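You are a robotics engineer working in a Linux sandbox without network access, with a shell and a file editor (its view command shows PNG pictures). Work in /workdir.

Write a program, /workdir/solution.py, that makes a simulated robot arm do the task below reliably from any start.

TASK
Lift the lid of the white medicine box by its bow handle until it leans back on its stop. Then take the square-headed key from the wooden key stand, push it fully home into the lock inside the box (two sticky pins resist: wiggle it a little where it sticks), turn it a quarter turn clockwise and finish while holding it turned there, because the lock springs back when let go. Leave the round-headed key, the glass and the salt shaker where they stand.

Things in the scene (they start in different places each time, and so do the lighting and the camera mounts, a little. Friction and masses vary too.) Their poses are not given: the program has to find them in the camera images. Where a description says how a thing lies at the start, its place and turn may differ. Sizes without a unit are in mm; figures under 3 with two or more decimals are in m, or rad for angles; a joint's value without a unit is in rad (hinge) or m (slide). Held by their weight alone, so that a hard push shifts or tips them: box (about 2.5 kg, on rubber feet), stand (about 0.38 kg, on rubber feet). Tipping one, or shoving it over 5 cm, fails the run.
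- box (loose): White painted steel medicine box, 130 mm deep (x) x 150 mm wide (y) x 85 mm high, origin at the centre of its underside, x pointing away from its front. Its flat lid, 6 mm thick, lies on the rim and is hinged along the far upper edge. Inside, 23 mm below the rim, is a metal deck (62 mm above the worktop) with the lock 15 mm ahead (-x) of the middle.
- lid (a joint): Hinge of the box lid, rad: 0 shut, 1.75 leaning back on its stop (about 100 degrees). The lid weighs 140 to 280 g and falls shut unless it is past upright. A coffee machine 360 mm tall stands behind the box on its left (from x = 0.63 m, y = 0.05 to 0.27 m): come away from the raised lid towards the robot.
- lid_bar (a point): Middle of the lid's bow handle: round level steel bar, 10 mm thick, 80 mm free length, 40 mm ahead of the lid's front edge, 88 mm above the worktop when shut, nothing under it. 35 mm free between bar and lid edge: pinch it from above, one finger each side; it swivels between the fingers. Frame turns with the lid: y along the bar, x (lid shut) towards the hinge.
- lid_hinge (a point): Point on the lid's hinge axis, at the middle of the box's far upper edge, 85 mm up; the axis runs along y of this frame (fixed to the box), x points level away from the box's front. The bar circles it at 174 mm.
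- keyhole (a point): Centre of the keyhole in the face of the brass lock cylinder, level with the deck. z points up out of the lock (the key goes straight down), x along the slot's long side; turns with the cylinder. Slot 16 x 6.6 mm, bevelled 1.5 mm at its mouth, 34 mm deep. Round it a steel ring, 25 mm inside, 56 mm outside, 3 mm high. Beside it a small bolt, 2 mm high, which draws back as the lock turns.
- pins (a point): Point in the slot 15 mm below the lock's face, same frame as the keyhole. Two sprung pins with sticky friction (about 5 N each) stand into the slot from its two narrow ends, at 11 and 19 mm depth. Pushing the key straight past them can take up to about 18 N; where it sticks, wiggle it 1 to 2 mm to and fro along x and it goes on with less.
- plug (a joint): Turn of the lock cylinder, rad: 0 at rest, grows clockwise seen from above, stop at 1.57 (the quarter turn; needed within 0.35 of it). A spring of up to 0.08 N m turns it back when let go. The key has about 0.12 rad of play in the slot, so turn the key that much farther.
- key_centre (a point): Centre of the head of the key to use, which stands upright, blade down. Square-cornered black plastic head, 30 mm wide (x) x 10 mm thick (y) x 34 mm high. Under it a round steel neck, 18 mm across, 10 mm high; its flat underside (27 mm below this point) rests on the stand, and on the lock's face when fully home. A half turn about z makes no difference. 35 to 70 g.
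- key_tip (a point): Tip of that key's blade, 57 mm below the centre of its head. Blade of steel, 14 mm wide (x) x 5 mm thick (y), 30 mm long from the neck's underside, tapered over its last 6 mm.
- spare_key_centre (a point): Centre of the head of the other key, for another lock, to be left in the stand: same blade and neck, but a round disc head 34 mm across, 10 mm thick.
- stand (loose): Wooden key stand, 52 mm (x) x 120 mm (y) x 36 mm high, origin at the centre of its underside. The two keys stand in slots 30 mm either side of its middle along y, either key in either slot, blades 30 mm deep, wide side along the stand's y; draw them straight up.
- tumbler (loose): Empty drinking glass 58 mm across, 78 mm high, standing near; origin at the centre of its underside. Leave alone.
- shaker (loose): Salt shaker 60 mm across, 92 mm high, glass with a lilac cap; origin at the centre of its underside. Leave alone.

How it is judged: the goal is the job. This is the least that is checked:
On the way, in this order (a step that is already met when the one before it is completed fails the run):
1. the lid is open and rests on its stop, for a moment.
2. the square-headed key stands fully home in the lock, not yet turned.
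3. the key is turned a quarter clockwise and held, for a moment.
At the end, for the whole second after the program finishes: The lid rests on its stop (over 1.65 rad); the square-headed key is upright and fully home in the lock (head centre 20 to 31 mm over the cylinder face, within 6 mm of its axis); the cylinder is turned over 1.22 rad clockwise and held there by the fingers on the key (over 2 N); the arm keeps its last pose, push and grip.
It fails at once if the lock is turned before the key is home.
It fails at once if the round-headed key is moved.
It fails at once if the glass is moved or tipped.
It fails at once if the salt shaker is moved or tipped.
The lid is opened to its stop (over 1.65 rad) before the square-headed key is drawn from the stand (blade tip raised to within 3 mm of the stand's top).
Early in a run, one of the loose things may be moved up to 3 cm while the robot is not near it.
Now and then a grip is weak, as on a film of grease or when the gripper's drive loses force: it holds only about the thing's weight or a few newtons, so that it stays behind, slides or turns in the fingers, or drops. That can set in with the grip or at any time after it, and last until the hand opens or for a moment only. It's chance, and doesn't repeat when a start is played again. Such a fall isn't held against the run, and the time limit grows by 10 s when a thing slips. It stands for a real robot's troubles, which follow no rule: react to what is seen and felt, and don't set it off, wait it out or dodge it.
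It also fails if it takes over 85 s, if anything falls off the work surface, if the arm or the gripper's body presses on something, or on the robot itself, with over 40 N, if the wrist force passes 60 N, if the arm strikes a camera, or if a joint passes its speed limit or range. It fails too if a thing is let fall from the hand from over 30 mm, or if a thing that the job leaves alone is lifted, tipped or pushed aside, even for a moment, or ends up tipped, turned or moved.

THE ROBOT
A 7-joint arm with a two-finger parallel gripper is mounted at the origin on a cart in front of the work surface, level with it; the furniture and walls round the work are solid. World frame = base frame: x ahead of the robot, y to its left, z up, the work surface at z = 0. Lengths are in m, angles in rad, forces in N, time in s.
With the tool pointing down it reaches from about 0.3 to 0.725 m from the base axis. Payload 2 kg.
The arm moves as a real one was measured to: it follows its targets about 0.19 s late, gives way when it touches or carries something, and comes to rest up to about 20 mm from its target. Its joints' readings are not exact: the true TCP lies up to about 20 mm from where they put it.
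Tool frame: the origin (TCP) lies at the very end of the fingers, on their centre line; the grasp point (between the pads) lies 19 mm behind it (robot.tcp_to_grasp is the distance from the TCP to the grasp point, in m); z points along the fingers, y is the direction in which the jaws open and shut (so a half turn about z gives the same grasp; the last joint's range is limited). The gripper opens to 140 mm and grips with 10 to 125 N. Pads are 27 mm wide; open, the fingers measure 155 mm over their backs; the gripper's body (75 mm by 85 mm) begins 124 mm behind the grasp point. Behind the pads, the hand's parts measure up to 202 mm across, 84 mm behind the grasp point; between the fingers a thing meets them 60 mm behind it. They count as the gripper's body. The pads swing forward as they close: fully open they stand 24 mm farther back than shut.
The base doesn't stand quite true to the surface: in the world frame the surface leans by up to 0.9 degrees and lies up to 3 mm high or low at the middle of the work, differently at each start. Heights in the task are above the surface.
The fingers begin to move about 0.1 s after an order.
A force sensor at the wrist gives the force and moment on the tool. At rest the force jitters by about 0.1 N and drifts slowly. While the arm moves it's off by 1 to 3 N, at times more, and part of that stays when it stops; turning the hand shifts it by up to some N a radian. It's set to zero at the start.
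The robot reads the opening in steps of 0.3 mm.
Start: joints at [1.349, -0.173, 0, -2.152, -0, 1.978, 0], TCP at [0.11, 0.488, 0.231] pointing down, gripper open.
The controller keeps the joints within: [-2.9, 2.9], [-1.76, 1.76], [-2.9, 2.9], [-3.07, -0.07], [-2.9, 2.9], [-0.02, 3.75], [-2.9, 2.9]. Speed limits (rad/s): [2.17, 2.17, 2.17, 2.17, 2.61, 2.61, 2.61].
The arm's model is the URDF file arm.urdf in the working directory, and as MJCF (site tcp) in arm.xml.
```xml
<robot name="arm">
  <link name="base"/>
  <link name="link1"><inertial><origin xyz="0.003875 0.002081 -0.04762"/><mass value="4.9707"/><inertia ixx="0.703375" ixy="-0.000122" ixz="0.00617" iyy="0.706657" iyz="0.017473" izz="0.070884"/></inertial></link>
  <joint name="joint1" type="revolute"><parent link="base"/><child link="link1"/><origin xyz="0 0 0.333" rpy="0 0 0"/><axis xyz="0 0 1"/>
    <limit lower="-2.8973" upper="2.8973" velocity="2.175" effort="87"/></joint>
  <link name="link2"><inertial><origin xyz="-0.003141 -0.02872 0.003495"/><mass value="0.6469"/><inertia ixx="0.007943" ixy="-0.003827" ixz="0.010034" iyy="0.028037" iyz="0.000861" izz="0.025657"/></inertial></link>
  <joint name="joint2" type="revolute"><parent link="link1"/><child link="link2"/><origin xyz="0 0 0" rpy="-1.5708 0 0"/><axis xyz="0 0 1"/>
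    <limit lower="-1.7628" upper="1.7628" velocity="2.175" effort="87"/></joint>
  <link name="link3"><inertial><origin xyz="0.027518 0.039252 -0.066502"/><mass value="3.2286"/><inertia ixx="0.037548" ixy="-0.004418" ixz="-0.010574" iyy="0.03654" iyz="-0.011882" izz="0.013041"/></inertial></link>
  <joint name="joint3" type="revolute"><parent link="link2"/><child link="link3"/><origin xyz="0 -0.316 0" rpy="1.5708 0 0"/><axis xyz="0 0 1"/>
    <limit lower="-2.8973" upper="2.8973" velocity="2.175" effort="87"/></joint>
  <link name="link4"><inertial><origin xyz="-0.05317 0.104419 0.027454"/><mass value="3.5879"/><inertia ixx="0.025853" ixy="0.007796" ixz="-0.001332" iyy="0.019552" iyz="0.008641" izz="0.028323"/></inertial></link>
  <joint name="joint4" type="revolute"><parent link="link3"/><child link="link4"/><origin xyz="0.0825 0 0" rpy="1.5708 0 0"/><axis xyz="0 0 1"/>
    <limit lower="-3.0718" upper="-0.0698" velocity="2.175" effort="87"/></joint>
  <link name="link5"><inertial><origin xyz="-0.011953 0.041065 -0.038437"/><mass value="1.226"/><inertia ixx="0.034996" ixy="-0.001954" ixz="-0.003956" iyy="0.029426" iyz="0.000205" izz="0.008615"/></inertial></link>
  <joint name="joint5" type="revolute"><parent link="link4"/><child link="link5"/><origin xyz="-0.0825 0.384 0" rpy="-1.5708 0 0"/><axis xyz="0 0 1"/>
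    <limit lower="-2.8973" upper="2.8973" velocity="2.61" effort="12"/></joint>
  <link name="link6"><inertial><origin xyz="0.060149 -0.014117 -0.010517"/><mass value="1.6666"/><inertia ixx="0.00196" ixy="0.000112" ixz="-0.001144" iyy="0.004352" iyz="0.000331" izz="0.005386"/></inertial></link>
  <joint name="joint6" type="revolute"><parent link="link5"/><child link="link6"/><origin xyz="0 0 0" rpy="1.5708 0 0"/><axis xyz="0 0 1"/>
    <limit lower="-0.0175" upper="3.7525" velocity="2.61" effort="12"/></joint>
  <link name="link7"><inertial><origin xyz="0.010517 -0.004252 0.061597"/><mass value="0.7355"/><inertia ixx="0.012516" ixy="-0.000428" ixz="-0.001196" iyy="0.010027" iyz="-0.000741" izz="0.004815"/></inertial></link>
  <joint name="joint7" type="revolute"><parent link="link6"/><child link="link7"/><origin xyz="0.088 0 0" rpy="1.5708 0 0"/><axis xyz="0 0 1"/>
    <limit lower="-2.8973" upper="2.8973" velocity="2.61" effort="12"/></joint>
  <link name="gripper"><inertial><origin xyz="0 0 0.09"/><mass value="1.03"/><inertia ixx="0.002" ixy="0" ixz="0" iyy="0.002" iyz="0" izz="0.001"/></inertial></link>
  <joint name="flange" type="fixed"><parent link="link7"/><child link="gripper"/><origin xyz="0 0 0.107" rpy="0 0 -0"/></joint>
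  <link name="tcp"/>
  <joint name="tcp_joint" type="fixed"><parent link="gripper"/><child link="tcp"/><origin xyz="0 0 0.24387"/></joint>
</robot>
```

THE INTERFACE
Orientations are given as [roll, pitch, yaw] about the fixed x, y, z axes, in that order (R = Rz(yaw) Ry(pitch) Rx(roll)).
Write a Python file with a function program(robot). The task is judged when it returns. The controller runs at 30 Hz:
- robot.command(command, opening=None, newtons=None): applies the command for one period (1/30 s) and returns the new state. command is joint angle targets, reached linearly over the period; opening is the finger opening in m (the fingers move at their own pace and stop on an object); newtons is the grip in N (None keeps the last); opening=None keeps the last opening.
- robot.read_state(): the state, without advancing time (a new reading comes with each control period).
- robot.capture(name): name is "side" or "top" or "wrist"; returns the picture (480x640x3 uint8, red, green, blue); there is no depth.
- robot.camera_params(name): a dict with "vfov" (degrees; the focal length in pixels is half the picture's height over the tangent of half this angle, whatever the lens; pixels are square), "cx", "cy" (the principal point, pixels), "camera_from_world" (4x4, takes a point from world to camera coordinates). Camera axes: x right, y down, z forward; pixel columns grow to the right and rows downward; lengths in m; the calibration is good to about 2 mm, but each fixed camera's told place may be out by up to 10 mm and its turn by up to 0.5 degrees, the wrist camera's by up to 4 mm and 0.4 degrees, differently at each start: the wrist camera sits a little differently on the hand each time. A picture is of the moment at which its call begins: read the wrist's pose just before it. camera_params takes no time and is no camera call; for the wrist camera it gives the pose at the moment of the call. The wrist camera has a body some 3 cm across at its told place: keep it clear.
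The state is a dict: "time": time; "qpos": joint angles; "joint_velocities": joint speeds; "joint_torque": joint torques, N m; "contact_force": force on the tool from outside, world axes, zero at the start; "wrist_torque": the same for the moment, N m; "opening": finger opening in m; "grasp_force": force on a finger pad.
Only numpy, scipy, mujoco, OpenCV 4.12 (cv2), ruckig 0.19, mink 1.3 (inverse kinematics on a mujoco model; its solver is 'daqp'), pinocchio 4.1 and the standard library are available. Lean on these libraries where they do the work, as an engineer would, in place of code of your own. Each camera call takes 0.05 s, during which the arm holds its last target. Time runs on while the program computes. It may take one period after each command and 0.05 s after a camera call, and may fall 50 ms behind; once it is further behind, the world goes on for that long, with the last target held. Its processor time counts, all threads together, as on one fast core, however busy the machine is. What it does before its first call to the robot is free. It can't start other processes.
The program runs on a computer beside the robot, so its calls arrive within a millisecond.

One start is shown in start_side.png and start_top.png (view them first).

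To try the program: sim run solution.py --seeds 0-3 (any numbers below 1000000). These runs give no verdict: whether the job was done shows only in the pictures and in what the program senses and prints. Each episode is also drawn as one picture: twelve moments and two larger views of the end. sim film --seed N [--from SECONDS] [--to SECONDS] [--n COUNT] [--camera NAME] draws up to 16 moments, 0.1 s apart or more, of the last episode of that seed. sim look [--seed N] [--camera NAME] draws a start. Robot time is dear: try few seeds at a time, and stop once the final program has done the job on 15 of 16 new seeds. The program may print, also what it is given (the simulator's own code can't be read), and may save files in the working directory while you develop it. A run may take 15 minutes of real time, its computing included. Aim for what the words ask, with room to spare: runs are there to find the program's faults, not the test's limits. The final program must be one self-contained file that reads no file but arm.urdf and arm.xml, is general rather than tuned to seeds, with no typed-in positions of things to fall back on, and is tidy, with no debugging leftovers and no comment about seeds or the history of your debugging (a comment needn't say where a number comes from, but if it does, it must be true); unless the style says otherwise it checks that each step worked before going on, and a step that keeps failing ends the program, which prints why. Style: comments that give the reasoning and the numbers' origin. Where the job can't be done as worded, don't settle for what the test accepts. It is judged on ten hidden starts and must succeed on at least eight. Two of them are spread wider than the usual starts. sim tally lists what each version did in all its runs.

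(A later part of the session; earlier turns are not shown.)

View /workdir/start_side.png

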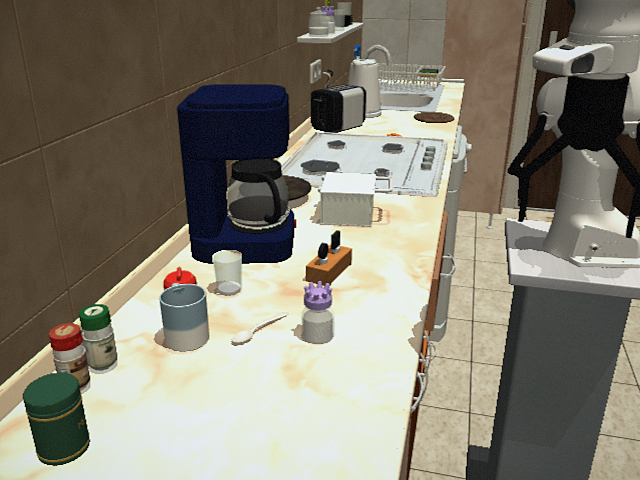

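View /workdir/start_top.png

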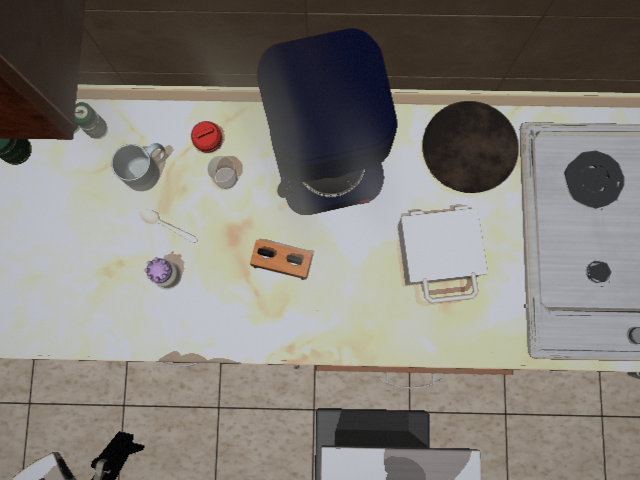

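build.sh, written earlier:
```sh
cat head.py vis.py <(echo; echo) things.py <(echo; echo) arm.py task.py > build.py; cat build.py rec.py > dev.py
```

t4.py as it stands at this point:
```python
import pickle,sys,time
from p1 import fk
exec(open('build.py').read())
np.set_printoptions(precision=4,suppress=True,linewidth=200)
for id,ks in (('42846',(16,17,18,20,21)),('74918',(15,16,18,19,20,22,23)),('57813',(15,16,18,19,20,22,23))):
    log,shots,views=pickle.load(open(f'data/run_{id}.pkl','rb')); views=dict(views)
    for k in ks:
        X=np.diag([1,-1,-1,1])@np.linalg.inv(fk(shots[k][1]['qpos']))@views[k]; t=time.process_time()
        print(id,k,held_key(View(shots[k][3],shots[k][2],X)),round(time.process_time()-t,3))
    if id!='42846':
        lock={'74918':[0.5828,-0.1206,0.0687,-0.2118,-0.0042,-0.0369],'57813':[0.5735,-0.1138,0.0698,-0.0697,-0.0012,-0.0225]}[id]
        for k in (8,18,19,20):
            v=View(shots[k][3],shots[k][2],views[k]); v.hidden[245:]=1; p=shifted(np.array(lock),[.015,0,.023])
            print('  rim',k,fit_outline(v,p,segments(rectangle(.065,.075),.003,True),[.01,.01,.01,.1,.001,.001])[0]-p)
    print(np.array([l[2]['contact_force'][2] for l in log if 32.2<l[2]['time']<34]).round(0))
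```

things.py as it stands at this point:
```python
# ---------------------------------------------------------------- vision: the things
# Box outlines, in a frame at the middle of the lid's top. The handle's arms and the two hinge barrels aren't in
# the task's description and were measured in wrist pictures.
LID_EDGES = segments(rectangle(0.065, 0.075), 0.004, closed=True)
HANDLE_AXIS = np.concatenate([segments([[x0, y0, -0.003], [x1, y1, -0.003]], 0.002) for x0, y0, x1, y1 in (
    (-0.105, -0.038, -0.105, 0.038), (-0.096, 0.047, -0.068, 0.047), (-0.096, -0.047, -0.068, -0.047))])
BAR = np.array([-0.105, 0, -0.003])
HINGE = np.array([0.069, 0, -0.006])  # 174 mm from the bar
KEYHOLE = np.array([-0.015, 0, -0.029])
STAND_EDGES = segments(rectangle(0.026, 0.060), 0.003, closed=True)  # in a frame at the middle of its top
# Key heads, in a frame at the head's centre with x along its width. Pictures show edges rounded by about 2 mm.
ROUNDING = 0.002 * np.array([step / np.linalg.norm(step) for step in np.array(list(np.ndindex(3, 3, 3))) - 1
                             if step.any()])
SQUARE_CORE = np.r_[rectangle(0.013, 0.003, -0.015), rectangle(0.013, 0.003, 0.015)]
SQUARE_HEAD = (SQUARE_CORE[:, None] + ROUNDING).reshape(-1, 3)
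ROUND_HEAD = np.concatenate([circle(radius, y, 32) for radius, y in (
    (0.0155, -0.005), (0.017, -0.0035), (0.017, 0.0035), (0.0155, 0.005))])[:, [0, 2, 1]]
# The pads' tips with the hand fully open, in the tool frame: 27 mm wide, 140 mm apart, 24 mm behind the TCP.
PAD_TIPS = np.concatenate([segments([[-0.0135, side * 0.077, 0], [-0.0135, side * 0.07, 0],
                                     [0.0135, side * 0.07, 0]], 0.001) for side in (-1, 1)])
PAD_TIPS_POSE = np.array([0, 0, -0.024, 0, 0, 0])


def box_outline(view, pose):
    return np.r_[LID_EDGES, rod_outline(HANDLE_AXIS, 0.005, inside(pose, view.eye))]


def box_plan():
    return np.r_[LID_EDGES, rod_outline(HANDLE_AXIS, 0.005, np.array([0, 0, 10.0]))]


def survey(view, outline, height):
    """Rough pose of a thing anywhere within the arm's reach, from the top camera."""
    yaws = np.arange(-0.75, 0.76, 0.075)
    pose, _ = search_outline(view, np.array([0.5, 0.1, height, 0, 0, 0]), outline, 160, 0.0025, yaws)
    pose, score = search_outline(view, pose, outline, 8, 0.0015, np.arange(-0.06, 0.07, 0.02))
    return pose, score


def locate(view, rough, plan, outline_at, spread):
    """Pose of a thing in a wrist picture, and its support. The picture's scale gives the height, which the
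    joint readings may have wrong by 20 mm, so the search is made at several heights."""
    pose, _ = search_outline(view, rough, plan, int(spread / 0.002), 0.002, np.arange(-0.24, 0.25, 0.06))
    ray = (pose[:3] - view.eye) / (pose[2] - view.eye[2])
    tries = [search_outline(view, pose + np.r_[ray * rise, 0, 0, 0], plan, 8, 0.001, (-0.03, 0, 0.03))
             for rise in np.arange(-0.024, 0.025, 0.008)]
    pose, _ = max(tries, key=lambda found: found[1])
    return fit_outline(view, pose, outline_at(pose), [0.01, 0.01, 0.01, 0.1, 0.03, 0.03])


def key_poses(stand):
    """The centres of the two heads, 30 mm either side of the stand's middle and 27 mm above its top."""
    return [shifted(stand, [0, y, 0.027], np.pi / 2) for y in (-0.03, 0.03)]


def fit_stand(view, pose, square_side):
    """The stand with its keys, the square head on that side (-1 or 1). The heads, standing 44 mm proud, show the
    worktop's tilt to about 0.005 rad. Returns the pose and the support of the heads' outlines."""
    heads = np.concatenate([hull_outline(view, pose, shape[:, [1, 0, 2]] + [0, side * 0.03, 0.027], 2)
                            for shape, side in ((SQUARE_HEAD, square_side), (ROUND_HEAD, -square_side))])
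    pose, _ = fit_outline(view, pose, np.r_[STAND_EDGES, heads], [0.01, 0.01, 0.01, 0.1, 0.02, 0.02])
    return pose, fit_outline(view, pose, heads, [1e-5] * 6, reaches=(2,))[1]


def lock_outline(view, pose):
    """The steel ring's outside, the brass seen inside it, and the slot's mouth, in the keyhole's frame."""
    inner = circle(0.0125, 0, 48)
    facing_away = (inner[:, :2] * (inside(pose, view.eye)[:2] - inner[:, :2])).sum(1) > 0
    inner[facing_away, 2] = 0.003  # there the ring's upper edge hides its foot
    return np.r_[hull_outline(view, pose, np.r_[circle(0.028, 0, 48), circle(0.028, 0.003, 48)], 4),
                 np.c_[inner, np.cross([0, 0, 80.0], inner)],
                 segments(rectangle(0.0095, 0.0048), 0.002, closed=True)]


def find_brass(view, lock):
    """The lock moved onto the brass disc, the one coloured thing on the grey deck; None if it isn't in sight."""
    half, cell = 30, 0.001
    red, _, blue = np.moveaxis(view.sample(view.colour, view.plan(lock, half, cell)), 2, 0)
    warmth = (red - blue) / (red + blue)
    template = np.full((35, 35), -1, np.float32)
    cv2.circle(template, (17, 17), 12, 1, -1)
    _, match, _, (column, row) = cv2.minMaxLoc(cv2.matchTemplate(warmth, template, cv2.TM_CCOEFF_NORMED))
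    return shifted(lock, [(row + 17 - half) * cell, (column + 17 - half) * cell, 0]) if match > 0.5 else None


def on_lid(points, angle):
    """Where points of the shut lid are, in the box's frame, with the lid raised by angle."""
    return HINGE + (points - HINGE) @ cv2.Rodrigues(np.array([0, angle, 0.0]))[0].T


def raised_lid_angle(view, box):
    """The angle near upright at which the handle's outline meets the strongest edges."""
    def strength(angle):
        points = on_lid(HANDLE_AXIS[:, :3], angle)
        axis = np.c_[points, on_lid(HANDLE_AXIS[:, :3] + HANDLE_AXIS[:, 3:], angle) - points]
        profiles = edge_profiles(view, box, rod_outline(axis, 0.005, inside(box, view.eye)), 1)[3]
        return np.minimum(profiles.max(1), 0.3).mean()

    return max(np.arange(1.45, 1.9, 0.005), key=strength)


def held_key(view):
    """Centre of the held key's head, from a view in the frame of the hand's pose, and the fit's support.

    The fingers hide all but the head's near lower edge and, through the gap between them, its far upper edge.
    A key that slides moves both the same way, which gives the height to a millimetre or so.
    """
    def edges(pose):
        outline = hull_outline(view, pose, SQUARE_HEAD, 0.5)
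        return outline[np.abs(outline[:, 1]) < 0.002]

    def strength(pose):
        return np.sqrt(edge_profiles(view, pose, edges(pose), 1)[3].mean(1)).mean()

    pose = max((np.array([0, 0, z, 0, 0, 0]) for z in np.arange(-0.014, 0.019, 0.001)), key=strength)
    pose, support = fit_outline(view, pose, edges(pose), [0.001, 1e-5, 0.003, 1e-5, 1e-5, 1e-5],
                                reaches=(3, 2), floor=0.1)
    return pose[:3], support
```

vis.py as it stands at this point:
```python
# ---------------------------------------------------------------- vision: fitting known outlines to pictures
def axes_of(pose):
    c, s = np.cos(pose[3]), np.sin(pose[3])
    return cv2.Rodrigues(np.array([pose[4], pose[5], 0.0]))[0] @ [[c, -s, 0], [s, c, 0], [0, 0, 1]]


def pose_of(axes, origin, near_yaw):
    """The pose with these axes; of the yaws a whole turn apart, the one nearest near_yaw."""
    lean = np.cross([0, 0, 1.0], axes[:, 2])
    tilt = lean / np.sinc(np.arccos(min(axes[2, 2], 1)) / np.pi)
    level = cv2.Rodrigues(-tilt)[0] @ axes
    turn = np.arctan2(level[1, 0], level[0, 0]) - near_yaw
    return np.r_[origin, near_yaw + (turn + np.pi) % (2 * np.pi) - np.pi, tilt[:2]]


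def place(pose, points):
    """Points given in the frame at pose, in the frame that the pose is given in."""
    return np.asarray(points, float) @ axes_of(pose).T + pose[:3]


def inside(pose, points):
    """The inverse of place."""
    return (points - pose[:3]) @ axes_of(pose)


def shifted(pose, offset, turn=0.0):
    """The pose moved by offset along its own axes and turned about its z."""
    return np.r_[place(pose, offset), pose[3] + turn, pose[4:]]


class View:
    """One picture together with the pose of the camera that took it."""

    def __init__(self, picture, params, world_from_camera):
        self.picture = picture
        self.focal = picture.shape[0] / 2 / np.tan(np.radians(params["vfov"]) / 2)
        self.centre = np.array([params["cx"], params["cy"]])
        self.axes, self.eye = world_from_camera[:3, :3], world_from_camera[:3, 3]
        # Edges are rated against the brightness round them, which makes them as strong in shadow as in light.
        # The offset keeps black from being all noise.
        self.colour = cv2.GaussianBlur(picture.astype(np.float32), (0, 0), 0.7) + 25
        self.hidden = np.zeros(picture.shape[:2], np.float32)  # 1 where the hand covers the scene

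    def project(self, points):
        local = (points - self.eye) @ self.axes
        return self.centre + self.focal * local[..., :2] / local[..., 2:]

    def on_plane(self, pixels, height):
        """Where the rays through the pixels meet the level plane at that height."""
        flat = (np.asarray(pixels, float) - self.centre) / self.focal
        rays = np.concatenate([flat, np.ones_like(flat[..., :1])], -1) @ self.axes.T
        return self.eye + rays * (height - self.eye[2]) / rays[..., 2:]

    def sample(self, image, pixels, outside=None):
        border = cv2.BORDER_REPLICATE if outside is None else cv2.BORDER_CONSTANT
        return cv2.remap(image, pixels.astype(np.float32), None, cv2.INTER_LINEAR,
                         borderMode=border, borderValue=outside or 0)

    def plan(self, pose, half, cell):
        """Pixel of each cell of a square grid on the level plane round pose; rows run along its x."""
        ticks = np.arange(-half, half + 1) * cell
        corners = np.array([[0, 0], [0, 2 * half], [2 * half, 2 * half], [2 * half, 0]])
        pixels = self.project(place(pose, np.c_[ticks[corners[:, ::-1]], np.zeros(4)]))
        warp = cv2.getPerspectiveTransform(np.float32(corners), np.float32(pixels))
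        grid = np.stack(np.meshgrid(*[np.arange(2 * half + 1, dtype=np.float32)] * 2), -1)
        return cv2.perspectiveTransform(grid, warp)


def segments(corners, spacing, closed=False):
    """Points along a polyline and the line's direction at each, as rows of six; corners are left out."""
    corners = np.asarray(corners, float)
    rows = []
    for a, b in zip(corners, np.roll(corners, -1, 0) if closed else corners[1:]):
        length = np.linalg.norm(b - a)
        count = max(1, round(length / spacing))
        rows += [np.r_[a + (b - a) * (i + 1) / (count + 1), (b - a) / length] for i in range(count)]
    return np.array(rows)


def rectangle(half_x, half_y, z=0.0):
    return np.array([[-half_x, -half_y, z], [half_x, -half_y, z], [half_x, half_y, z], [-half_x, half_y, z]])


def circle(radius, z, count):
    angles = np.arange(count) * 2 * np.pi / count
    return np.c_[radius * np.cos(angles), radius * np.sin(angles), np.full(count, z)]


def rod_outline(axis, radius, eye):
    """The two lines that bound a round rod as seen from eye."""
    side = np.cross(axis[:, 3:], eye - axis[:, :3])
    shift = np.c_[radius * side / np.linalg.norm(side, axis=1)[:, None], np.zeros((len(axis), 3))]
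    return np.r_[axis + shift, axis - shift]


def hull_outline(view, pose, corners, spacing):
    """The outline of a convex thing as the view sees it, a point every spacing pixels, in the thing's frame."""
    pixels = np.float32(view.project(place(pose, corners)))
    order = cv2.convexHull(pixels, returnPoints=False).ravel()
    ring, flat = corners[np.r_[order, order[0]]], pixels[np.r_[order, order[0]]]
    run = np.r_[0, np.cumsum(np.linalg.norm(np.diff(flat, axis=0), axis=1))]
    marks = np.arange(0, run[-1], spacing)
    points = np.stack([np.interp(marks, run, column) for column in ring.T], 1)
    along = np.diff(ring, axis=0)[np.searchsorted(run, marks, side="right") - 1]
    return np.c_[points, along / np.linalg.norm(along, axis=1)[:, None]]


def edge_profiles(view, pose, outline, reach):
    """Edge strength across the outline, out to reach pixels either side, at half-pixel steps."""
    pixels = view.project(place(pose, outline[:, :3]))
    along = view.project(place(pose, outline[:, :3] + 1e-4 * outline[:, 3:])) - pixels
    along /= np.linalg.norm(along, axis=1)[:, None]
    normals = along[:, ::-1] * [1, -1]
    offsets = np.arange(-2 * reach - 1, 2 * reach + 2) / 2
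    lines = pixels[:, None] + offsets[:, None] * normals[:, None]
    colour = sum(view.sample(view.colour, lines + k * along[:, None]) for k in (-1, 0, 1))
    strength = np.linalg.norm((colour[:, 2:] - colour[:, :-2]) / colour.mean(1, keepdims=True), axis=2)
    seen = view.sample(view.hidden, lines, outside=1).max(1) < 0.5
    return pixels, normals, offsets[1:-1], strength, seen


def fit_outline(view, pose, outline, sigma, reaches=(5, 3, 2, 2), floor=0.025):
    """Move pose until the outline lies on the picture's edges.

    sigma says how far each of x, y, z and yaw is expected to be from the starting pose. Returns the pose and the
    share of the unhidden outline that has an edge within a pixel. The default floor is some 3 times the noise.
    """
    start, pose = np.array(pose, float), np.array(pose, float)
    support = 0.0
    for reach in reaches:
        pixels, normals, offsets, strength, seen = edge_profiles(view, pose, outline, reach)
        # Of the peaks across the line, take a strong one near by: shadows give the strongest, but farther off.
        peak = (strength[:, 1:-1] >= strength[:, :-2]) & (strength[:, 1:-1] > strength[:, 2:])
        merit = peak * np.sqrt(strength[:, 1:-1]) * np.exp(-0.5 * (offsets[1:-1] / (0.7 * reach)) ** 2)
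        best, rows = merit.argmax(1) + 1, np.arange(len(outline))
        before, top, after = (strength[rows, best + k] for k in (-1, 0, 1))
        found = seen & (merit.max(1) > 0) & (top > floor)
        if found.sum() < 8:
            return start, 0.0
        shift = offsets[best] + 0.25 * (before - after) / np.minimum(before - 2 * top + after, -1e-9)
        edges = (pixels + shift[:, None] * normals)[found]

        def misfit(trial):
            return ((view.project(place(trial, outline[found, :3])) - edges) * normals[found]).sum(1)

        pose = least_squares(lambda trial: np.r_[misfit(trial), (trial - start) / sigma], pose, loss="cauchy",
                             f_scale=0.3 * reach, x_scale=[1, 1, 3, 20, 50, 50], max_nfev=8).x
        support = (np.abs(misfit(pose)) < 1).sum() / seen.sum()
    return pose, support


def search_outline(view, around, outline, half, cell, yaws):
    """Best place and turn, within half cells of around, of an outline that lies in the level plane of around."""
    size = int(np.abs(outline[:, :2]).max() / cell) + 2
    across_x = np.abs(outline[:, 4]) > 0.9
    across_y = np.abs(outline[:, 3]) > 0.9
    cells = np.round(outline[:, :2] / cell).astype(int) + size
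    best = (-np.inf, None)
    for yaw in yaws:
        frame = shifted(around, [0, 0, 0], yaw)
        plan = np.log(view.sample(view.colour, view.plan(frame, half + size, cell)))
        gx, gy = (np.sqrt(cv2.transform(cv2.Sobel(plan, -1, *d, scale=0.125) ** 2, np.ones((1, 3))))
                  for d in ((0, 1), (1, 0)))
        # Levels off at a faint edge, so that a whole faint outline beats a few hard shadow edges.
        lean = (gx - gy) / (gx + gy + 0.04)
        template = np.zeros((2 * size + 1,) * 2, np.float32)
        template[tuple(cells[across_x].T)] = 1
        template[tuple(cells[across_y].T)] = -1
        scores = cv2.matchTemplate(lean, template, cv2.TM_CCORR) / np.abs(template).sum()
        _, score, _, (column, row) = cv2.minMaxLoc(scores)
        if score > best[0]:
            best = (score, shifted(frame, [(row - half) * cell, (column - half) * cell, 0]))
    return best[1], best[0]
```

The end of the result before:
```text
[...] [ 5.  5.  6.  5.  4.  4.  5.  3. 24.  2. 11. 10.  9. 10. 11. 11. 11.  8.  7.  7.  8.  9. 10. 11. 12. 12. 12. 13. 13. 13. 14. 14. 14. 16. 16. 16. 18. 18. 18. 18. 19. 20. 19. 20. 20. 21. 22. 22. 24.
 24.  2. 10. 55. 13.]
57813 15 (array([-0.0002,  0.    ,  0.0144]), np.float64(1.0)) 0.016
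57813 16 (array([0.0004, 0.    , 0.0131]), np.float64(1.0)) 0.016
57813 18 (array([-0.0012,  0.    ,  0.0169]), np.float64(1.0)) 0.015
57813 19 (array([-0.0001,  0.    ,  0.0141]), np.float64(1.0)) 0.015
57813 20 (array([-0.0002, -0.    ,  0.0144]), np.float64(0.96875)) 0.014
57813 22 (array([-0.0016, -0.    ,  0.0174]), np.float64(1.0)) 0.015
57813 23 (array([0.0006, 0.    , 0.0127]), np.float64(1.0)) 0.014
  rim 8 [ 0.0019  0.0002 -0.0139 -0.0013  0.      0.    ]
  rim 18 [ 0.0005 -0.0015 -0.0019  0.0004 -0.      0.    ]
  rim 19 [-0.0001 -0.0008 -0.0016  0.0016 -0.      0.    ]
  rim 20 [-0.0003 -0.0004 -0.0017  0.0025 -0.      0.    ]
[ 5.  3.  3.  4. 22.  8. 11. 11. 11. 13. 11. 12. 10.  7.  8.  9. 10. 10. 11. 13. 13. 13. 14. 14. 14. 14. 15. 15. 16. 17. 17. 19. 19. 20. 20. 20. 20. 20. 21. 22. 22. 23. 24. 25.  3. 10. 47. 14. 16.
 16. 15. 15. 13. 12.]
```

```bash
cd /workdir; cat > t5.py <<'E'
import pickle,sys,time
exec(open('build.py').read())
np.set_printoptions(precision=4,suppress=True,linewidth=200)
for id,lock in (('42846',[.5764,-.1477,.0705,-.188,-.0134,-.0207]),('74918',[0.5828,-0.1206,0.0687,-0.2118,-0.0042,-0.0369]),('57813',[0.5735,-0.1138,0.0698,-0.0697,-0.0012,-0.0225])):
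    log,shots,views=pickle.load(open(f'data/run_{id}.pkl','rb')); views=dict(views); lock=np.array(lock)
    for hx,hy,arm in ((.065,.075,.047),(.067,.077,.048)):
        LID_EDGES=segments(rectangle(hx,hy),.004,True); b=-hx-.04
        HANDLE_AXIS=np.concatenate([segments([[x0,y0,-.003],[x1,y1,-.003]],.002) for x0,y0,x1,y1 in ((b,-.038,b,.038),(b+.009,arm,-hx-.003,arm),(b+.009,-arm,-hx-.003,-arm))])
        for k in (3,4):
            v=View(shots[k][3],shots[k][2],views[k]); p,su=locate(v,shifted(lock,[.015,0,.029]),box_plan(),lambda p:box_outline(v,p),.03)
            p[4:]=lock[4:]; p,su=fit_outline(v,p,box_outline(v,p),[.01,.01,.01,.1,.003,.003]); print(id,hx,k,inside(p,lock[:3]),round(su,2))
E
python t5.py
```

```text
42846 0.065 3 [-0.0116  0.0023 -0.0385] 0.92
42846 0.065 4 [-0.0111  0.0021 -0.0368] 0.86
42846 0.067 3 [-0.0141  0.0011 -0.0314] 0.91
42846 0.067 4 [-0.0127  0.0005 -0.0314] 0.86
74918 0.065 3 [-0.0112  0.0013 -0.0381] 0.91
74918 0.065 4 [-0.0101  0.0022 -0.036 ] 0.85
74918 0.067 3 [-0.0131  0.0001 -0.0313] 0.88
74918 0.067 4 [-0.0117  0.0006 -0.0306] 0.9
57813 0.065 3 [-0.0111  0.0024 -0.0371] 0.85
57813 0.065 4 [-0.0105  0.0013 -0.0354] 0.85
57813 0.067 3 [-0.0134  0.0008 -0.03  ] 0.87
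57813 0.067 4 [-0.0121 -0.0003 -0.0298] 0.86
```

```bash
cd /workdir; python - <<'E'
s=open('things.py').read()
a=s.index('# Box outlines'); b=s.index('STAND_EDGES = ')
s=s[:a]+'''# The box, in a frame at the middle of the shut lid's top. Measured in wrist pictures: the lid overhangs the box
# and is 134 x 154 mm, its middle lies 2 mm ahead of the box's, and the handle's arms are 96 mm apart.
LID_EDGES = segments(rectangle(0.067, 0.077), 0.004, closed=True)
HANDLE_AXIS = np.concatenate([segments([[x0, y0, -0.003], [x1, y1, -0.003]], 0.002) for x0, y0, x1, y1 in (
    (-0.107, -0.038, -0.107, 0.038), (-0.098, 0.048, -0.07, 0.048), (-0.098, -0.048, -0.07, -0.048))])
BAR = np.array([-0.107, 0, -0.003])
HINGE = np.array([0.067, 0, -0.006])
KEYHOLE = np.array([-0.013, 0, -0.029])
LID_HEIGHT, STAND_HEIGHT = 0.091, 0.036
'''+s[b:]
s=s.replace('''def box_outline(view, pose):
    return np.r_[LID_EDGES, rod_outline(HANDLE_AXIS, 0.005, inside(pose, view.eye))]


def box_plan():
    return np.r_[LID_EDGES, rod_outline(HANDLE_AXIS, 0.005, np.array([0, 0, 10.0]))]
''','''def box_outline(eye=(0, 0, 10)):
    """The shut lid and its handle as seen from eye, which is given in the box's frame."""
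    return np.r_[LID_EDGES, rod_outline(HANDLE_AXIS, 0.005, np.array(eye))]
''')
a=s.index('def survey'); b=s.index('def key_poses')
s=s[:a]+'''def survey(view, outline, height):
    """Rough pose of a thing from the top camera, sought over all of the worktop that the arm can reach."""
    middle = np.array([0.5, 0.1, height, 0, 0, 0])
    pose, _ = search_outline(view, middle, outline, 160, 0.0025, np.arange(-0.75, 0.76, 0.075))
    return search_outline(view, pose, outline, 8, 0.0015, np.arange(-0.06, 0.07, 0.02))[0]


def locate(view, rough, outline):
    """Pose of a thing in a wrist picture, sought within 60 mm of rough: 30 for its being moved, and 30 for the
    errors of the top camera and the joints. Its size in the picture gives the height."""
    pose, _ = search_outline(view, rough, outline, 30, 0.002, np.arange(-0.24, 0.25, 0.06))
    ray = (pose[:3] - view.eye) / (pose[2] - view.eye[2])
    tries = [search_outline(view, pose + np.r_[ray * rise, 0, 0, 0], outline, 8, 0.001, (-0.03, 0, 0.03))
             for rise in np.arange(-0.024, 0.025, 0.008)]
    pose, _ = max(tries, key=lambda found: found[1])
    return fit_outline(view, pose, outline, [0.01, 0.01, 0.01, 0.1, 0.003, 0.003])[0]


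def fit_box(view, pose):
    """The shut box. Being flat, the lid says little about tilt, so that stays much as given."""
    return fit_outline(view, pose, box_outline(inside(pose, view.eye)), [0.01, 0.01, 0.005, 0.1, 0.003, 0.003])


'''+s[b:]
a=s.index('def key_poses'); b=s.index('def fit_stand'); s=s[:a]+s[b:]
s=s.replace('''def lock_outline(view, pose):
    """The steel ring's outside, the brass seen inside it, and the slot's mouth, in the keyhole's frame."""
''','''def fit_lock(view, pose):
    """The keyhole, from the steel ring's outside, the brass seen inside it, and the slot's mouth."""
''')
s=s.replace('''    return np.r_[hull_outline(view, pose, np.r_[circle(0.028, 0, 48), circle(0.028, 0.003, 48)], 4),
                 np.c_[inner, np.cross([0, 0, 80.0], inner)],
                 segments(rectangle(0.0095, 0.0048), 0.002, closed=True)]
''','''    # The ring shows 0.3 mm under its 28 mm radius: that makes the fitted height agree with the felt one.
    ring = np.r_[circle(0.0277, 0, 48), circle(0.0277, 0.003, 48)]
    outline = np.r_[hull_outline(view, pose, ring, 4), np.c_[inner, np.cross([0, 0, 1 / 0.0125], inner)],
                    segments(rectangle(0.0095, 0.0048), 0.002, closed=True)]
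    return fit_outline(view, pose, outline, [0.003, 0.003, 0.003, 0.02, 1e-4, 1e-4], reaches=(3, 2, 2))
''')
s=s.replace("half, cell = 30, 0.001","half, cell = 52, 0.001")
open('things.py','w').write(s)

s=open('vis.py').read()
a=s.index('    def on_plane'); b=s.index('    def sample'); s=s[:a]+s[b:]
open('vis.py','w').write(s)

s=open('arm.py').read()
a=s.index('    def move('); b=s.index('    def wait')
s=s[:a]+'''    def let_be(self):
        """Take the place where the arm is as its reference."""
        self.pose, self.path = self.measured(), [self.state["qpos"].copy()] * 5

    def move(self, goal, speed=0.3, firm=True, bump=BUMP):
        """A straight move that backs off and fails if the hand runs into something."""
        start, trim = self.pose.copy(), self.trim.copy()
        for pose in self.line(goal, speed):
            self.step(pose, firm)
            felt = np.linalg.norm(self.force)
            if felt > bump:
                self.trim = trim  # what it learnt against the obstacle is wrong
                self.let_be()
                back = start - self.pose
                for retreat in self.line(self.pose + back * 0.03 / max(0.03, np.linalg.norm(back[:3])), 0.1):
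                    self.step(retreat, firm=False)
                raise StepFailed(f"the hand met {felt:.0f} N on its way")

'''+s[b:]
s=s.rstrip()+'''

    def holds_something(self):
        """The bar and the key's head are both 10 mm thick, and read 8 mm when the pads are squeezed."""
        return 0.004 < self.state["opening"] < 0.013

    def holds_firmly(self):
        return self.holds_something() and self.state["grasp_force"] > self.newtons / 2

    def pinch(self, newtons, gap):
        """Close on what is between the fingers; if the grip feels weak, open to gap and grip anew."""
        for _ in range(3):
            self.jaws(0.0, newtons, firm=False)
            if self.holds_firmly():
                return
            felt = f"{self.state['grasp_force']:.0f} N at {self.state['opening'] * 1000:.1f} mm"
            self.jaws(gap, firm=False)
        raise StepFailed(f"no firm grip: {felt}")


'''
open('arm.py','w').write(s)
E
cat > task.py <<'E'
# ---------------------------------------------------------------- the job
LANE_X = 0.49  # crossing the worktop, the TCP stays here: the coffee machine's 0.63, less half the open hand and 40 mm
SIDEWAYS = -np.pi / 2  # hand's turn against the box or stand: jaws along its x, wrist camera on its left
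BAR_DEPTH = 0.02  # of the bar between the pads; the lid's edge is 40 mm from it
BAR_GAP, BAR_GRIP = 0.034, 20  # the far finger fits in the 35 mm by the lid; a light grip lets the bar swivel
KEY_GAP, KEY_GRIP = 0.028, 50
HEAD_IN_HAND = np.array([0, 0, 0.014])  # head's centre above the TCP: the fingertips end 3 mm above the neck
HEAD_TO_TIP = np.array([0, 0, -0.057])
HOME_DEPTH = 0.03
KEY_TURN = 1.57 + 0.12 + 0.02  # the quarter turn, the key's play, and a little to lie against the stop
HOLD_PUSH = 3.0  # N; keeps the neck down on the lock's face


def check(holds, otherwise):
    if not holds:
        raise StepFailed(otherwise)


def ease(seconds):
    """A smooth rise from 0 to 1, a value each period."""
    share = np.arange(1, round(seconds / DT) + 1) / round(seconds / DT)
    return share ** 3 * (10 - 15 * share + 6 * share ** 2)


class Job:
    def __init__(self, robot):
        self.robot, self.arm = robot, Arm(robot)
        self.start = self.arm.pose.copy()
        self.optics = robot.camera_params("wrist")
        self.told_mount = np.linalg.inv(self.optics["camera_from_world"] @ self.arm.tool_frame(self.arm.state["qpos"]))
        self.mount, self.mount_support = self.told_mount, 0.0  # the wrist camera in the tool frame
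        self.box = self.stand = self.lock = self.square_side = None
        self.head = HEAD_IN_HAND  # where the held key's head is in the hand
        self.depth = 0.0  # of the key's tip in the lock

    def say(self, text):
        print(f"{self.arm.state['time']:5.1f} s  {text}")

    # ---- looking

    def calibrate(self, picture):
        """Correct the wrist camera's told place by where it sees the open pads. Dark things behind the black
        fingers spoil the fit, so the best of several pictures is kept."""
        view = View(picture, self.optics, self.told_mount)
        pose, _ = search_outline(view, PAD_TIPS_POSE, PAD_TIPS, 18, 0.0005, [0])
        pose, support = fit_outline(view, pose, PAD_TIPS, [0.004, 0.004, 0.004, 0.01, 1e-5, 1e-5])
        if support >= self.mount_support and np.abs(pose - PAD_TIPS_POSE).max() < 0.015:
            self.mount, self.mount_support = self.told_mount.copy(), support
            self.mount[:3, :3] = axes_of(pose).T @ self.told_mount[:3, :3]
            self.mount[:3, 3] = inside(pose, self.told_mount[:3, 3]) + PAD_TIPS_POSE[:3]

    def look(self):
        """A wrist picture, with the part that the fingers cover marked."""
        state = self.arm.state = self.robot.read_state()
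        tool = self.arm.tool_frame(state["qpos"])
        view = View(self.robot.capture("wrist"), self.optics, tool @ self.mount)
        # The fingers reach into the picture from below, as far as the pads' near corners; 3 mm are added.
        opening = state["opening"]
        corners = np.array([[-0.0165, side * opening / 2, -0.024 * (opening / 0.14) ** 2] for side in (-1, 1)])
        (left, row), (right, _) = np.int32(sorted(view.project(corners @ tool[:3, :3].T + tool[:3, 3]).tolist()))
        view.hidden[row:] = 1
        if opening > 0.02:
            view.hidden[row:row + 140, left + 4:right - 8] = 0
        return view

    def slide_of_key(self, view):
        """How far the key has slid down in the fingers since self.head was set."""
        in_hand = np.diag([1, -1, -1, 1]) @ self.mount
        head, support = held_key(View(view.picture, self.optics, in_hand))
        print('   held', head, support)
        check(self.arm.holds_something() and support > 0.4, "the key is no longer in the fingers")
        slide = self.head[2] - head[2]
        return slide if abs(slide) > 0.005 else 0.0  # a bright or black background shifts the fit by up to 4 mm

    def with_worktop_tilt(self, pose):
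        """The pose with the tilt that was measured at the stand. Most of it comes from the readings of the
        arm's bending joints, and so turns with the arm about the base."""
        swing = np.arctan2(pose[1], pose[0]) - np.arctan2(self.stand[1], self.stand[0])
        return np.r_[pose[:4], place([0, 0, 0, swing, 0, 0], [*self.stand[4:], 0])[:2]]

    # ---- moving about

    def cross_to(self, goal):
        """Go to goal by way of the lane that is clear of the coffee machine."""
        arm = self.arm
        if arm.pose[0] > LANE_X + 0.01:
            arm.move(np.r_[LANE_X, arm.pose[1:]])
        if goal[0] > LANE_X + 0.01:
            arm.move(np.r_[LANE_X, goal[1:]])
        arm.move(goal)

    def rise(self, by):
        self.arm.move(shifted(self.arm.pose, [0, 0, by]), 0.15, firm=False)

    def survey_worktop(self):
        """Rough places from the top camera, with the arm out of its way."""
        if np.abs(self.arm.pose - self.start).max() > 0.01:
            self.cross_to(self.start)
        params = self.robot.camera_params("top")
        view = View(self.robot.capture("top"), params, np.linalg.inv(params["camera_from_world"]))
        return survey(view, box_outline(), LID_HEIGHT), survey(view, STAND_EDGES, STAND_HEIGHT)

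    # ---- the steps

    def find_things(self):
        """Find box and stand, and tell the keys apart in a slanting view of their broad sides."""
        arm = self.arm
        box, stand = self.survey_worktop()
        self.calibrate(self.robot.capture("wrist"))
        arm.move(shifted(stand, [-0.085, 0, 0.125]))
        arm.settle()
        self.calibrate(self.robot.capture("wrist"))
        check(self.mount_support > 0.8, "the fingertips can't be made out")
        view = self.look()
        stand = locate(view, stand, STAND_EDGES)
        fits = {side: fit_stand(view, stand, side) for side in (-1, 1)}
        side = max(fits, key=lambda side: fits[side][1])
        print('   keys', fits, self.mount_support)
        check(fits[side][1] > max(0.6, fits[-side][1] + 0.12), "the two keys can't be told apart")
        self.stand, self.square_side = fits[side][0], side
        box[2] += self.stand[2] - STAND_HEIGHT  # the joint readings' error in height is much the same there
        self.box = self.with_worktop_tilt(box)
        self.say(f"the square-headed key is the {'left' if side > 0 else 'right'} one")

    def hand_on_bar(self, angle, back=0.0):
        """Hand pose for pinching the bar with the lid at angle. The hand leans towards the robot as the lid
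        rises, which shortens the reach and keeps the wrist off the coffee machine."""
        pose = shifted(self.box, on_lid(BAR, angle), SIDEWAYS)
        pose[4:] -= 0.2 * angle * axes_of(self.box)[:2, 1]
        return shifted(pose, [0, 0, back - BAR_DEPTH])

    def find_bar(self):
        """Measure the shut box from above, then again with the fingers just over the bar."""
        arm = self.arm
        over = self.hand_on_bar(0, 0.12)
        over[0] = min(over[0], LANE_X)
        arm.opening = 0.14  # shows the whole handle
        self.cross_to(over)
        arm.settle()
        view = self.look()
        box, support = fit_box(view, locate(view, self.box, box_outline()))
        print('   box', box, support)
        check(support > 0.5, "the shut box isn't where it was seen")
        self.box, arm.opening = box, BAR_GAP
        arm.move(self.hand_on_bar(0, 0.045))
        arm.settle()
        box, support = fit_box(self.look(), box)
        print('   box', box, support)
        check(support > 0.5, "the handle isn't under the fingers")
        self.box = box

    def lid_angle(self):
        """Look down from above the raised lid's reach. Only a lid past upright leaves the lock in sight."""
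        arm = self.arm
        lock = shifted(self.box, KEYHOLE)
        above = shifted(lock, [-0.03, -0.03, 0.23], SIDEWAYS)
        arm.move(above)
        arm.settle()
        view = self.look()
        if find_brass(view, lock) is None:
            return 0.0
        return raised_lid_angle(view, self.box)

    def open_lid(self):
        arm = self.arm
        self.find_bar()
        try:
            arm.move(self.hand_on_bar(0), 0.1, bump=10)
            arm.settle()
            arm.pinch(BAR_GRIP, BAR_GAP)
            # Let go 0.05 rad short of the stop, where the lid settles by its own weight: at that height, about
            # 5 N against the stop would tip the box.
            for angle in 1.70 * ease(3.5):
                arm.step(self.hand_on_bar(angle), firm=False)
                if not arm.holds_something():
                    self.say(f"the bar slipped out at {angle:.2f} rad")
                    break
            arm.wait(0.3, firm=False)
        finally:
            arm.jaws(BAR_GAP, firm=False)
            self.rise(0.05)
        angle = self.lid_angle()
        check(angle > 1.68, f"the lid is at {angle:.2f} rad, not on its stop")
        self.say(f"the lid rests on its stop, seen at {angle:.2f} rad")

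    def hand_on_key(self, above=0.0):
        """Hand pose for gripping the square head in the stand, 30 mm off its middle and 27 mm above its top."""
        head = shifted(self.stand, [0, 0.03 * self.square_side, 0.027], SIDEWAYS)
        return shifted(head, [0, 0, above] - HEAD_IN_HAND)

    def draw_key(self):
        arm = self.arm
        arm.opening = KEY_GAP
        if np.linalg.norm(arm.pose[:2] - self.stand[:2]) > 0.06:
            self.cross_to(self.hand_on_key(0.08))
        else:
            arm.move(self.hand_on_key(0.08))
        arm.settle()
        view = self.look()
        self.stand, _ = fit_stand(view, locate(view, self.stand, STAND_EDGES), self.square_side)
        # The second look is from 9 mm over the head, so that little way is left for errors to grow on.
        arm.move(self.hand_on_key(0.04))
        arm.settle()
        stand, support = fit_stand(self.look(), self.stand, self.square_side)
        print('   stand', stand, support)
        check(support > 0.75, "the square-headed key isn't standing in its slot")
        self.stand = stand
        try:
            arm.move(self.hand_on_key(), 0.06, bump=10)
            arm.settle(0.0005)  # the stand is light: an off-centre grip would shove it
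            arm.pinch(KEY_GRIP, KEY_GAP)
            head = place(self.hand_on_key(), HEAD_IN_HAND)
            self.head = inside(arm.measured(), head) * [1, 0, 1]  # the pads centre it between them
            # Look at the grip while the blade is still 10 mm in its slot, where a sliding key is safe.
            arm.move(self.hand_on_key(0.02), 0.05)
            slide = self.slide_of_key(self.look())
            if slide or not arm.holds_firmly():
                arm.move(self.hand_on_key(max(slide, 0)), 0.05)
                raise StepFailed("the grip on the key is weak")
        except StepFailed:
            arm.jaws(KEY_GAP, firm=False)
            raise
        arm.move(self.hand_on_key(0.036), 0.06)
        arm.move(self.hand_on_key(0.1))  # the tip then clears the other key, the glass and the box's rim
        self.say("the key is out of the stand")

    def hand_at_lock(self, tip, turn=0.0):
        """Hand pose that puts the key's tip at that place in the keyhole's frame."""
        return shifted(shifted(self.lock, tip, turn), -self.head - HEAD_TO_TIP)

    def tip_depth(self):
        return -inside(self.lock, place(self.arm.measured(), self.head + HEAD_TO_TIP))[2]

    def carry_key(self):
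        self.lock = self.with_worktop_tilt(shifted(self.box, KEYHOLE))
        front = self.hand_at_lock([-0.05, 0, 0.055])
        front[0] = min(front[0], LANE_X)
        self.cross_to(front)

    def aim_key(self):
        """Measure the lock and the grip from above the rim, then again from just over the ring."""
        arm = self.arm
        for tip in ([0.015, 0, 0.05], [0, 0, 0.015]):  # the first is set forward, so the fingers hide no brass
            arm.move(self.hand_at_lock(tip))
            arm.settle()
            view = self.look()
            slide = self.slide_of_key(view)
            if slide:
                self.say(f"the key has slid {slide * 1000:.0f} mm in the fingers")
                self.head = self.head - [0, 0, slide]
            lock = find_brass(view, self.lock) if tip[0] else self.lock
            check(lock is not None, "the lock isn't in sight")
            lock, support = fit_lock(view, lock)
            print('   lock', lock, support)
            check(support > 0.5, "the lock can't be made out")
            self.lock = lock

    def press(self, offset):
        """Push the key down the slot until it goes no farther; returns with a light push left on it.

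        The reference stays within 5 mm of the tip and the rest of the push is added as a force along the slot,
        because a reference far below would also tilt the hand.
        """
        arm, up = self.arm, axes_of(self.lock)[:, 2]
        zero, depths = arm.force.copy(), [self.tip_depth()]
        aim, push, sway = depths[0], 0.0, 0.0

        def step():
            wiggle = sway * np.sin(2 * np.pi * 2.0 * len(depths) * DT)
            arm.step(self.hand_at_lock([offset[0] + wiggle, offset[1], -aim]), firm=False, push=-push * up)
            depths.append(self.tip_depth())

        while len(depths) < 8 / DT and arm.holds_firmly():
            felt = (arm.force - zero) @ up
            stuck = aim > depths[-1] + 0.004
            aim = max(aim, min(aim + 0.02 * DT, depths[-1] + 0.005))
            push = np.clip(push + (12 if stuck else -20) * DT, 0, 26)
            sway = np.clip(sway + (0.008 if felt > 3 else -0.004) * DT, 0, 0.002)
            step()
            # On the lock's face a light push shows the miss; in the slot, only more than the pins' 18 N tells home.
            enough = 8 if depths[-1] < 0.007 else 21
            if felt > enough and depths[-1] - depths[max(0, len(depths) - 12)] < 0.0005:
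                break
        self.depth = depths[-1]
        start, end = np.array([aim, push, sway]), np.array([self.depth + 0.001, HOLD_PUSH, 0])
        for share in ease(0.6):
            aim, push, sway = start + (end - start) * share
            step()
        print('   press', self.depth, start, arm.state['grasp_force'])

    def regrip(self, lower=0.0):
        """Grip anew, lower down the head by that much, while the lock holds the key up. The fingers open only a
        little, so that the key stays caged."""
        arm, gap = self.arm, 0.018
        self.say("gripping the key anew")
        arm.jaws(gap, firm=False)
        if lower:
            arm.move(shifted(arm.pose, [0, 0, -lower]), 0.05, firm=False)
            self.head = self.head + [0, 0, lower]
        arm.pinch(KEY_GRIP, gap)

    def insert_key(self):
        arm = self.arm
        # The bevel and the taper catch an error of some 2.5 mm; the offsets cover twice that.
        for offset in ((0, 0), (0, 0.0025), (0, -0.0025), (0.003, 0), (-0.003, 0)):
            self.aim_key()
            arm.move(self.hand_at_lock([*offset, 0.004]), 0.05)
            arm.settle(0.0005)
            self.press(offset)
            if self.depth > 0.007:
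                break
            self.say("the key missed the slot")
            self.rise(0.015)
        check(self.depth > 0.007, "the key doesn't enter the slot")
        for _ in range(4):
            slide = self.slide_of_key(self.look())
            self.head = self.head - [0, 0, slide]
            too_high = HEAD_IN_HAND[2] - self.head[2]
            if too_high > 0.004 or not arm.holds_firmly():
                self.regrip(max(too_high, 0))
            elif not slide and self.depth > HOME_DEPTH - 0.0035:  # the last pin stops the blade at 25 mm or before
                self.say(f"the key is home, {self.depth * 1000:.1f} mm deep")
                return
            self.press(offset)
        raise StepFailed(f"the key sticks {self.depth * 1000:.0f} mm deep")

    def turn_key(self):
        """Turn about the key's own axis. Flat pads closed on the flat head can't turn without the key."""
        arm, push = self.arm, -HOLD_PUSH * axes_of(self.lock)[:, 2]
        tip = inside(self.lock, place(arm.pose, self.head + HEAD_TO_TIP))
        zero = arm.state["wrist_torque"][2]
        for turn in KEY_TURN * ease(2.5):
            arm.step(self.hand_at_lock(tip, -turn), firm=False, push=push)
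            # The spring takes 0.08 N m, and friction on the lock's face about as much.
            check(arm.state["wrist_torque"][2] - zero < 0.7, f"the lock is blocked at {turn:.2f} rad")
        for _ in range(3):
            for _ in range(round(0.5 / DT)):
                arm.step(arm.pose, firm=False, push=push)
            if arm.holds_firmly():
                break
            self.regrip()
        turned = self.lock[3] - arm.measured()[3]
        check(arm.holds_firmly() and turned > KEY_TURN - 0.1, f"the key isn't held turned (hand at {turned:.2f} rad)")
        self.say(f"holding the key turned by {turned:.2f} rad against {arm.state['wrist_torque'][2] - zero:.2f} N m")


def program(robot):
    job = Job(robot)
    for step, tries in ((job.find_things, 3), (job.open_lid, 4), (job.draw_key, 4), (job.carry_key, 1),
                        (job.insert_key, 1), (job.turn_key, 1)):
        for _ in range(tries):
            try:
                step()
                break
            except StepFailed as failure:
                job.say(f"{step.__name__}: {failure}")
        else:
            job.say(f"giving up at {step.__name__}")
            return
E
bash build.sh; sim run dev.py --seeds 20-23
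```

```text
seed 20: ran (44.33 s, 0.33 s of it while the program computed)
  peaks (forces smoothed over 0.04 s; joint_speed as a share of its limit): {'wrist_N': 26.85, 'joint_speed': 0.62}
  printed:
    id 98937
       keys {-1: (array([ 0.5357,  0.2077,  0.0457,  0.369 , -0.0216, -0.0377]), np.float64(0.48031496062992124)), 1: (array([ 0.536 ,  0.2078,  0.0451,  0.3723, -0.0099, -0.0414]), np.float64(0.9296875))} 1.0
      2.4 s  the square-headed key is the left one
       box [ 0.5788 -0.1052  0.1009 -0.0139 -0.0301 -0.0263] 0.9625
       box [ 0.5778 -0.1033  0.1013 -0.015  -0.0582 -0.0325] 0.9647058823529412
     13.8 s  the lid rests on its stop, seen at 1.76 rad
       stand [ 0.5333  0.2091  0.0432  0.3727 -0.0132 -0.0393] 1.0
       held [-0.0003  0.      0.0127] 1.0
     22.2 s  the key is out of the stand
       held [-0.0012  0.      0.0145] 1.0
       lock [ 0.5669 -0.1033  0.074  -0.0136 -0.032  -0.0264] 0.859504132231405
       held [-0.0003 -0.      0.0123] 1.0
       lock [ 0.5679 -0.1028  0.0659 -0.0149 -0.032  -0.0264] 0.8
       press 0.02480720608670337 [ 0.0298 19.3333  0.002 ] 50.11499762535095
       held [-0.0014  0.      0.0151] 1.0
       press 0.024914480840460607 [ 0.0299 22.4     0.002 ] 50.29915452003479
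       held [-0.0013  0.      0.0145] 1.0
       press 0.024995972845496508 [ 0.03  24.     0.002] 50.28691649436951
       held [-0.0015  0.      0.0152] 1.0
       press 0.025038805815621297 [ 0.03  24.4    0.002] 50.271998047828674
       held [-0.0015  0.      0.0152] 1.0
       press 0.02499636741772982 [ 0.03  24.     0.002] 50.27949392795563
     43.0 s  insert_key: the key sticks 25 mm deep
     43.0 s  giving up at insert_key
seed 21: ran (36.38 s, 0.3 s of it while the program computed)
  peaks (forces smoothed over 0.04 s; joint_speed as a share of its limit): {'wrist_N': 22.03, 'joint_speed': 0.63}
  printed:
    id 96170
       keys {-1: (array([ 0.4942,  0.3228,  0.0456, -0.3364, -0.0128, -0.0065]), np.float64(0.546875)), 1: (array([ 0.4941,  0.3225,  0.0457, -0.3278,  0.0054, -0.014 ]), np.float64(1.0))} 1.0
      2.5 s  the square-headed key is the left one
       box [ 0.5618 -0.0915  0.1028 -0.1815 -0.0034 -0.0034] 0.8658008658008658
       box [ 0.5604 -0.0907  0.1024 -0.1798 -0.0039 -0.0034] 0.9408284023668639
     13.8 s  the lid rests on its stop, seen at 1.77 rad
       stand [ 0.4933  0.3218  0.0444 -0.327  -0.0026 -0.0188] 0.9928571428571429
       held [ 0.0004 -0.      0.0138] 1.0
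     22.4 s  the key is out of the stand
       held [-0.0022 -0.      0.0228] 1.0
     26.1 s  the key has slid -9 mm in the fingers
       lock [ 0.5488 -0.0891  0.0732 -0.178  -0.0146 -0.0122] 0.8181818181818182
       held [-0.0001  0.      0.0141] 1.0
     27.1 s  the key has slid 9 mm in the fingers
       lock [ 0.5481 -0.0884  0.0725 -0.1771 -0.0146 -0.0122] 0.9285714285714286
       press 0.030857105991399805 [ 0.0358 19.7333  0.002 ] 50.23931801319122
       held [0.0004 0.     0.0131] 1.0
     32.0 s  the key is home, 30.9 mm deep
     35.1 s  holding the key turned by 1.71 rad against 0.05 N m
seed 22: ran (36.99 s, 0.31 s of it while the program computed)
  peaks (forces smoothed over 0.04 s; joint_speed as a share of its limit): {'wrist_N': 22.62, 'joint_speed': 0.62}
  printed:
    id 20486
       keys {-1: (array([ 0.5237,  0.2978,  0.0428,  0.2502,  0.0034, -0.023 ]), np.float64(1.0)), 1: (array([ 0.5236,  0.2973,  0.0432,  0.2639,  0.0295, -0.0136]), np.float64(0.6111111111111112))} 1.0
      2.4 s  the square-headed key is the right one
       box [ 0.586  -0.1356  0.0979  0.0431 -0.0121 -0.0093] 0.8728813559322034
       box [ 0.5847 -0.1343  0.0982  0.0408 -0.0131 -0.0089] 0.9597701149425287
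     13.7 s  the lid rests on its stop, seen at 1.76 rad
       stand [ 0.523   0.2978  0.0409  0.2538 -0.0014 -0.0252] 0.9866666666666667
       held [-0.0002 -0.      0.013 ] 1.0
     22.2 s  the key is out of the stand
       held [-0.0004 -0.      0.0132] 0.7666666666666667
       lock [ 0.5727 -0.1348  0.0704  0.0415 -0.0182 -0.0175] 0.8083333333333333
       held [-0.0001 -0.      0.0121] 1.0
       lock [ 0.5722 -0.1343  0.0706  0.0425 -0.0182 -0.0175] 0.8666666666666667
       press 0.03305788909025755 [ 0.0381 20.9333  0.002 ] 49.90963697433472
       held [-0.0002 -0.      0.0128] 1.0
     32.6 s  the key is home, 33.1 mm deep
     35.7 s  holding the key turned by 1.70 rad against 0.10 N m
seed 23: ran (37.88 s, 0.35 s of it while the program computed)
  peaks (forces smoothed over 0.04 s; joint_speed as a share of its limit): {'wrist_N': 23.27, 'joint_speed': 0.63}
  printed:
    id 86682
       keys {-1: (array([ 0.5499,  0.3141,  0.0469, -0.2455, -0.0003, -0.0418]), np.float64(1.0)), 1: (array([ 0.5499,  0.3138,  0.0468, -0.2329,  0.0273, -0.0511]), np.float64(0.5859375))} 1.0
      2.5 s  the square-headed key is the right one
       box [ 0.6038 -0.0758  0.1055 -0.169   0.0012 -0.0171] 0.8432203389830508
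       box [ 0.6027 -0.0752  0.104  -0.1702 -0.0004 -0.0161] 0.9588235294117647
     13.7 s  the lid rests on its stop, seen at 1.75 rad
       stand [ 0.5483  0.3134  0.0448 -0.2425 -0.0129 -0.0365] 0.9869281045751634
       held [-0.0002 -0.      0.0143] 1.0
     22.2 s  the key is out of the stand
       held [-0.0002  0.      0.014 ] 0.8064516129032258
       lock [ 0.5923 -0.0735  0.075  -0.17   -0.0322 -0.0215] 0.8833333333333333
       held [-0.      0.      0.0134] 1.0
       lock [ 0.5915 -0.073   0.0747 -0.1675 -0.0322 -0.0215] 0.9384615384615385
       press 0.027448835156171046 [0.0317 7.2    0.002 ] 23.709989541966934
       held [ 0.0005 -0.      0.0119] 1.0
     30.6 s  gripping the key anew
       press 0.032345655298103966 [ 0.0373 20.      0.002 ] 52.302319407463074
       held [0.     0.     0.0068] 1.0
     33.8 s  gripping the key anew
     36.6 s  insert_key: no firm grip: 49 N at 13.2 mm
     36.6 s  giving up at insert_key
seed 20 drawn, picture: /workdir/pics/film_21_20.png
seed 21 drawn, picture: /workdir/pics/film_21_21.png
seed 22 drawn, picture: /workdir/pics/film_21_22.png
seed 23 drawn, picture: /workdir/pics/film_21_23.png
4 run
```

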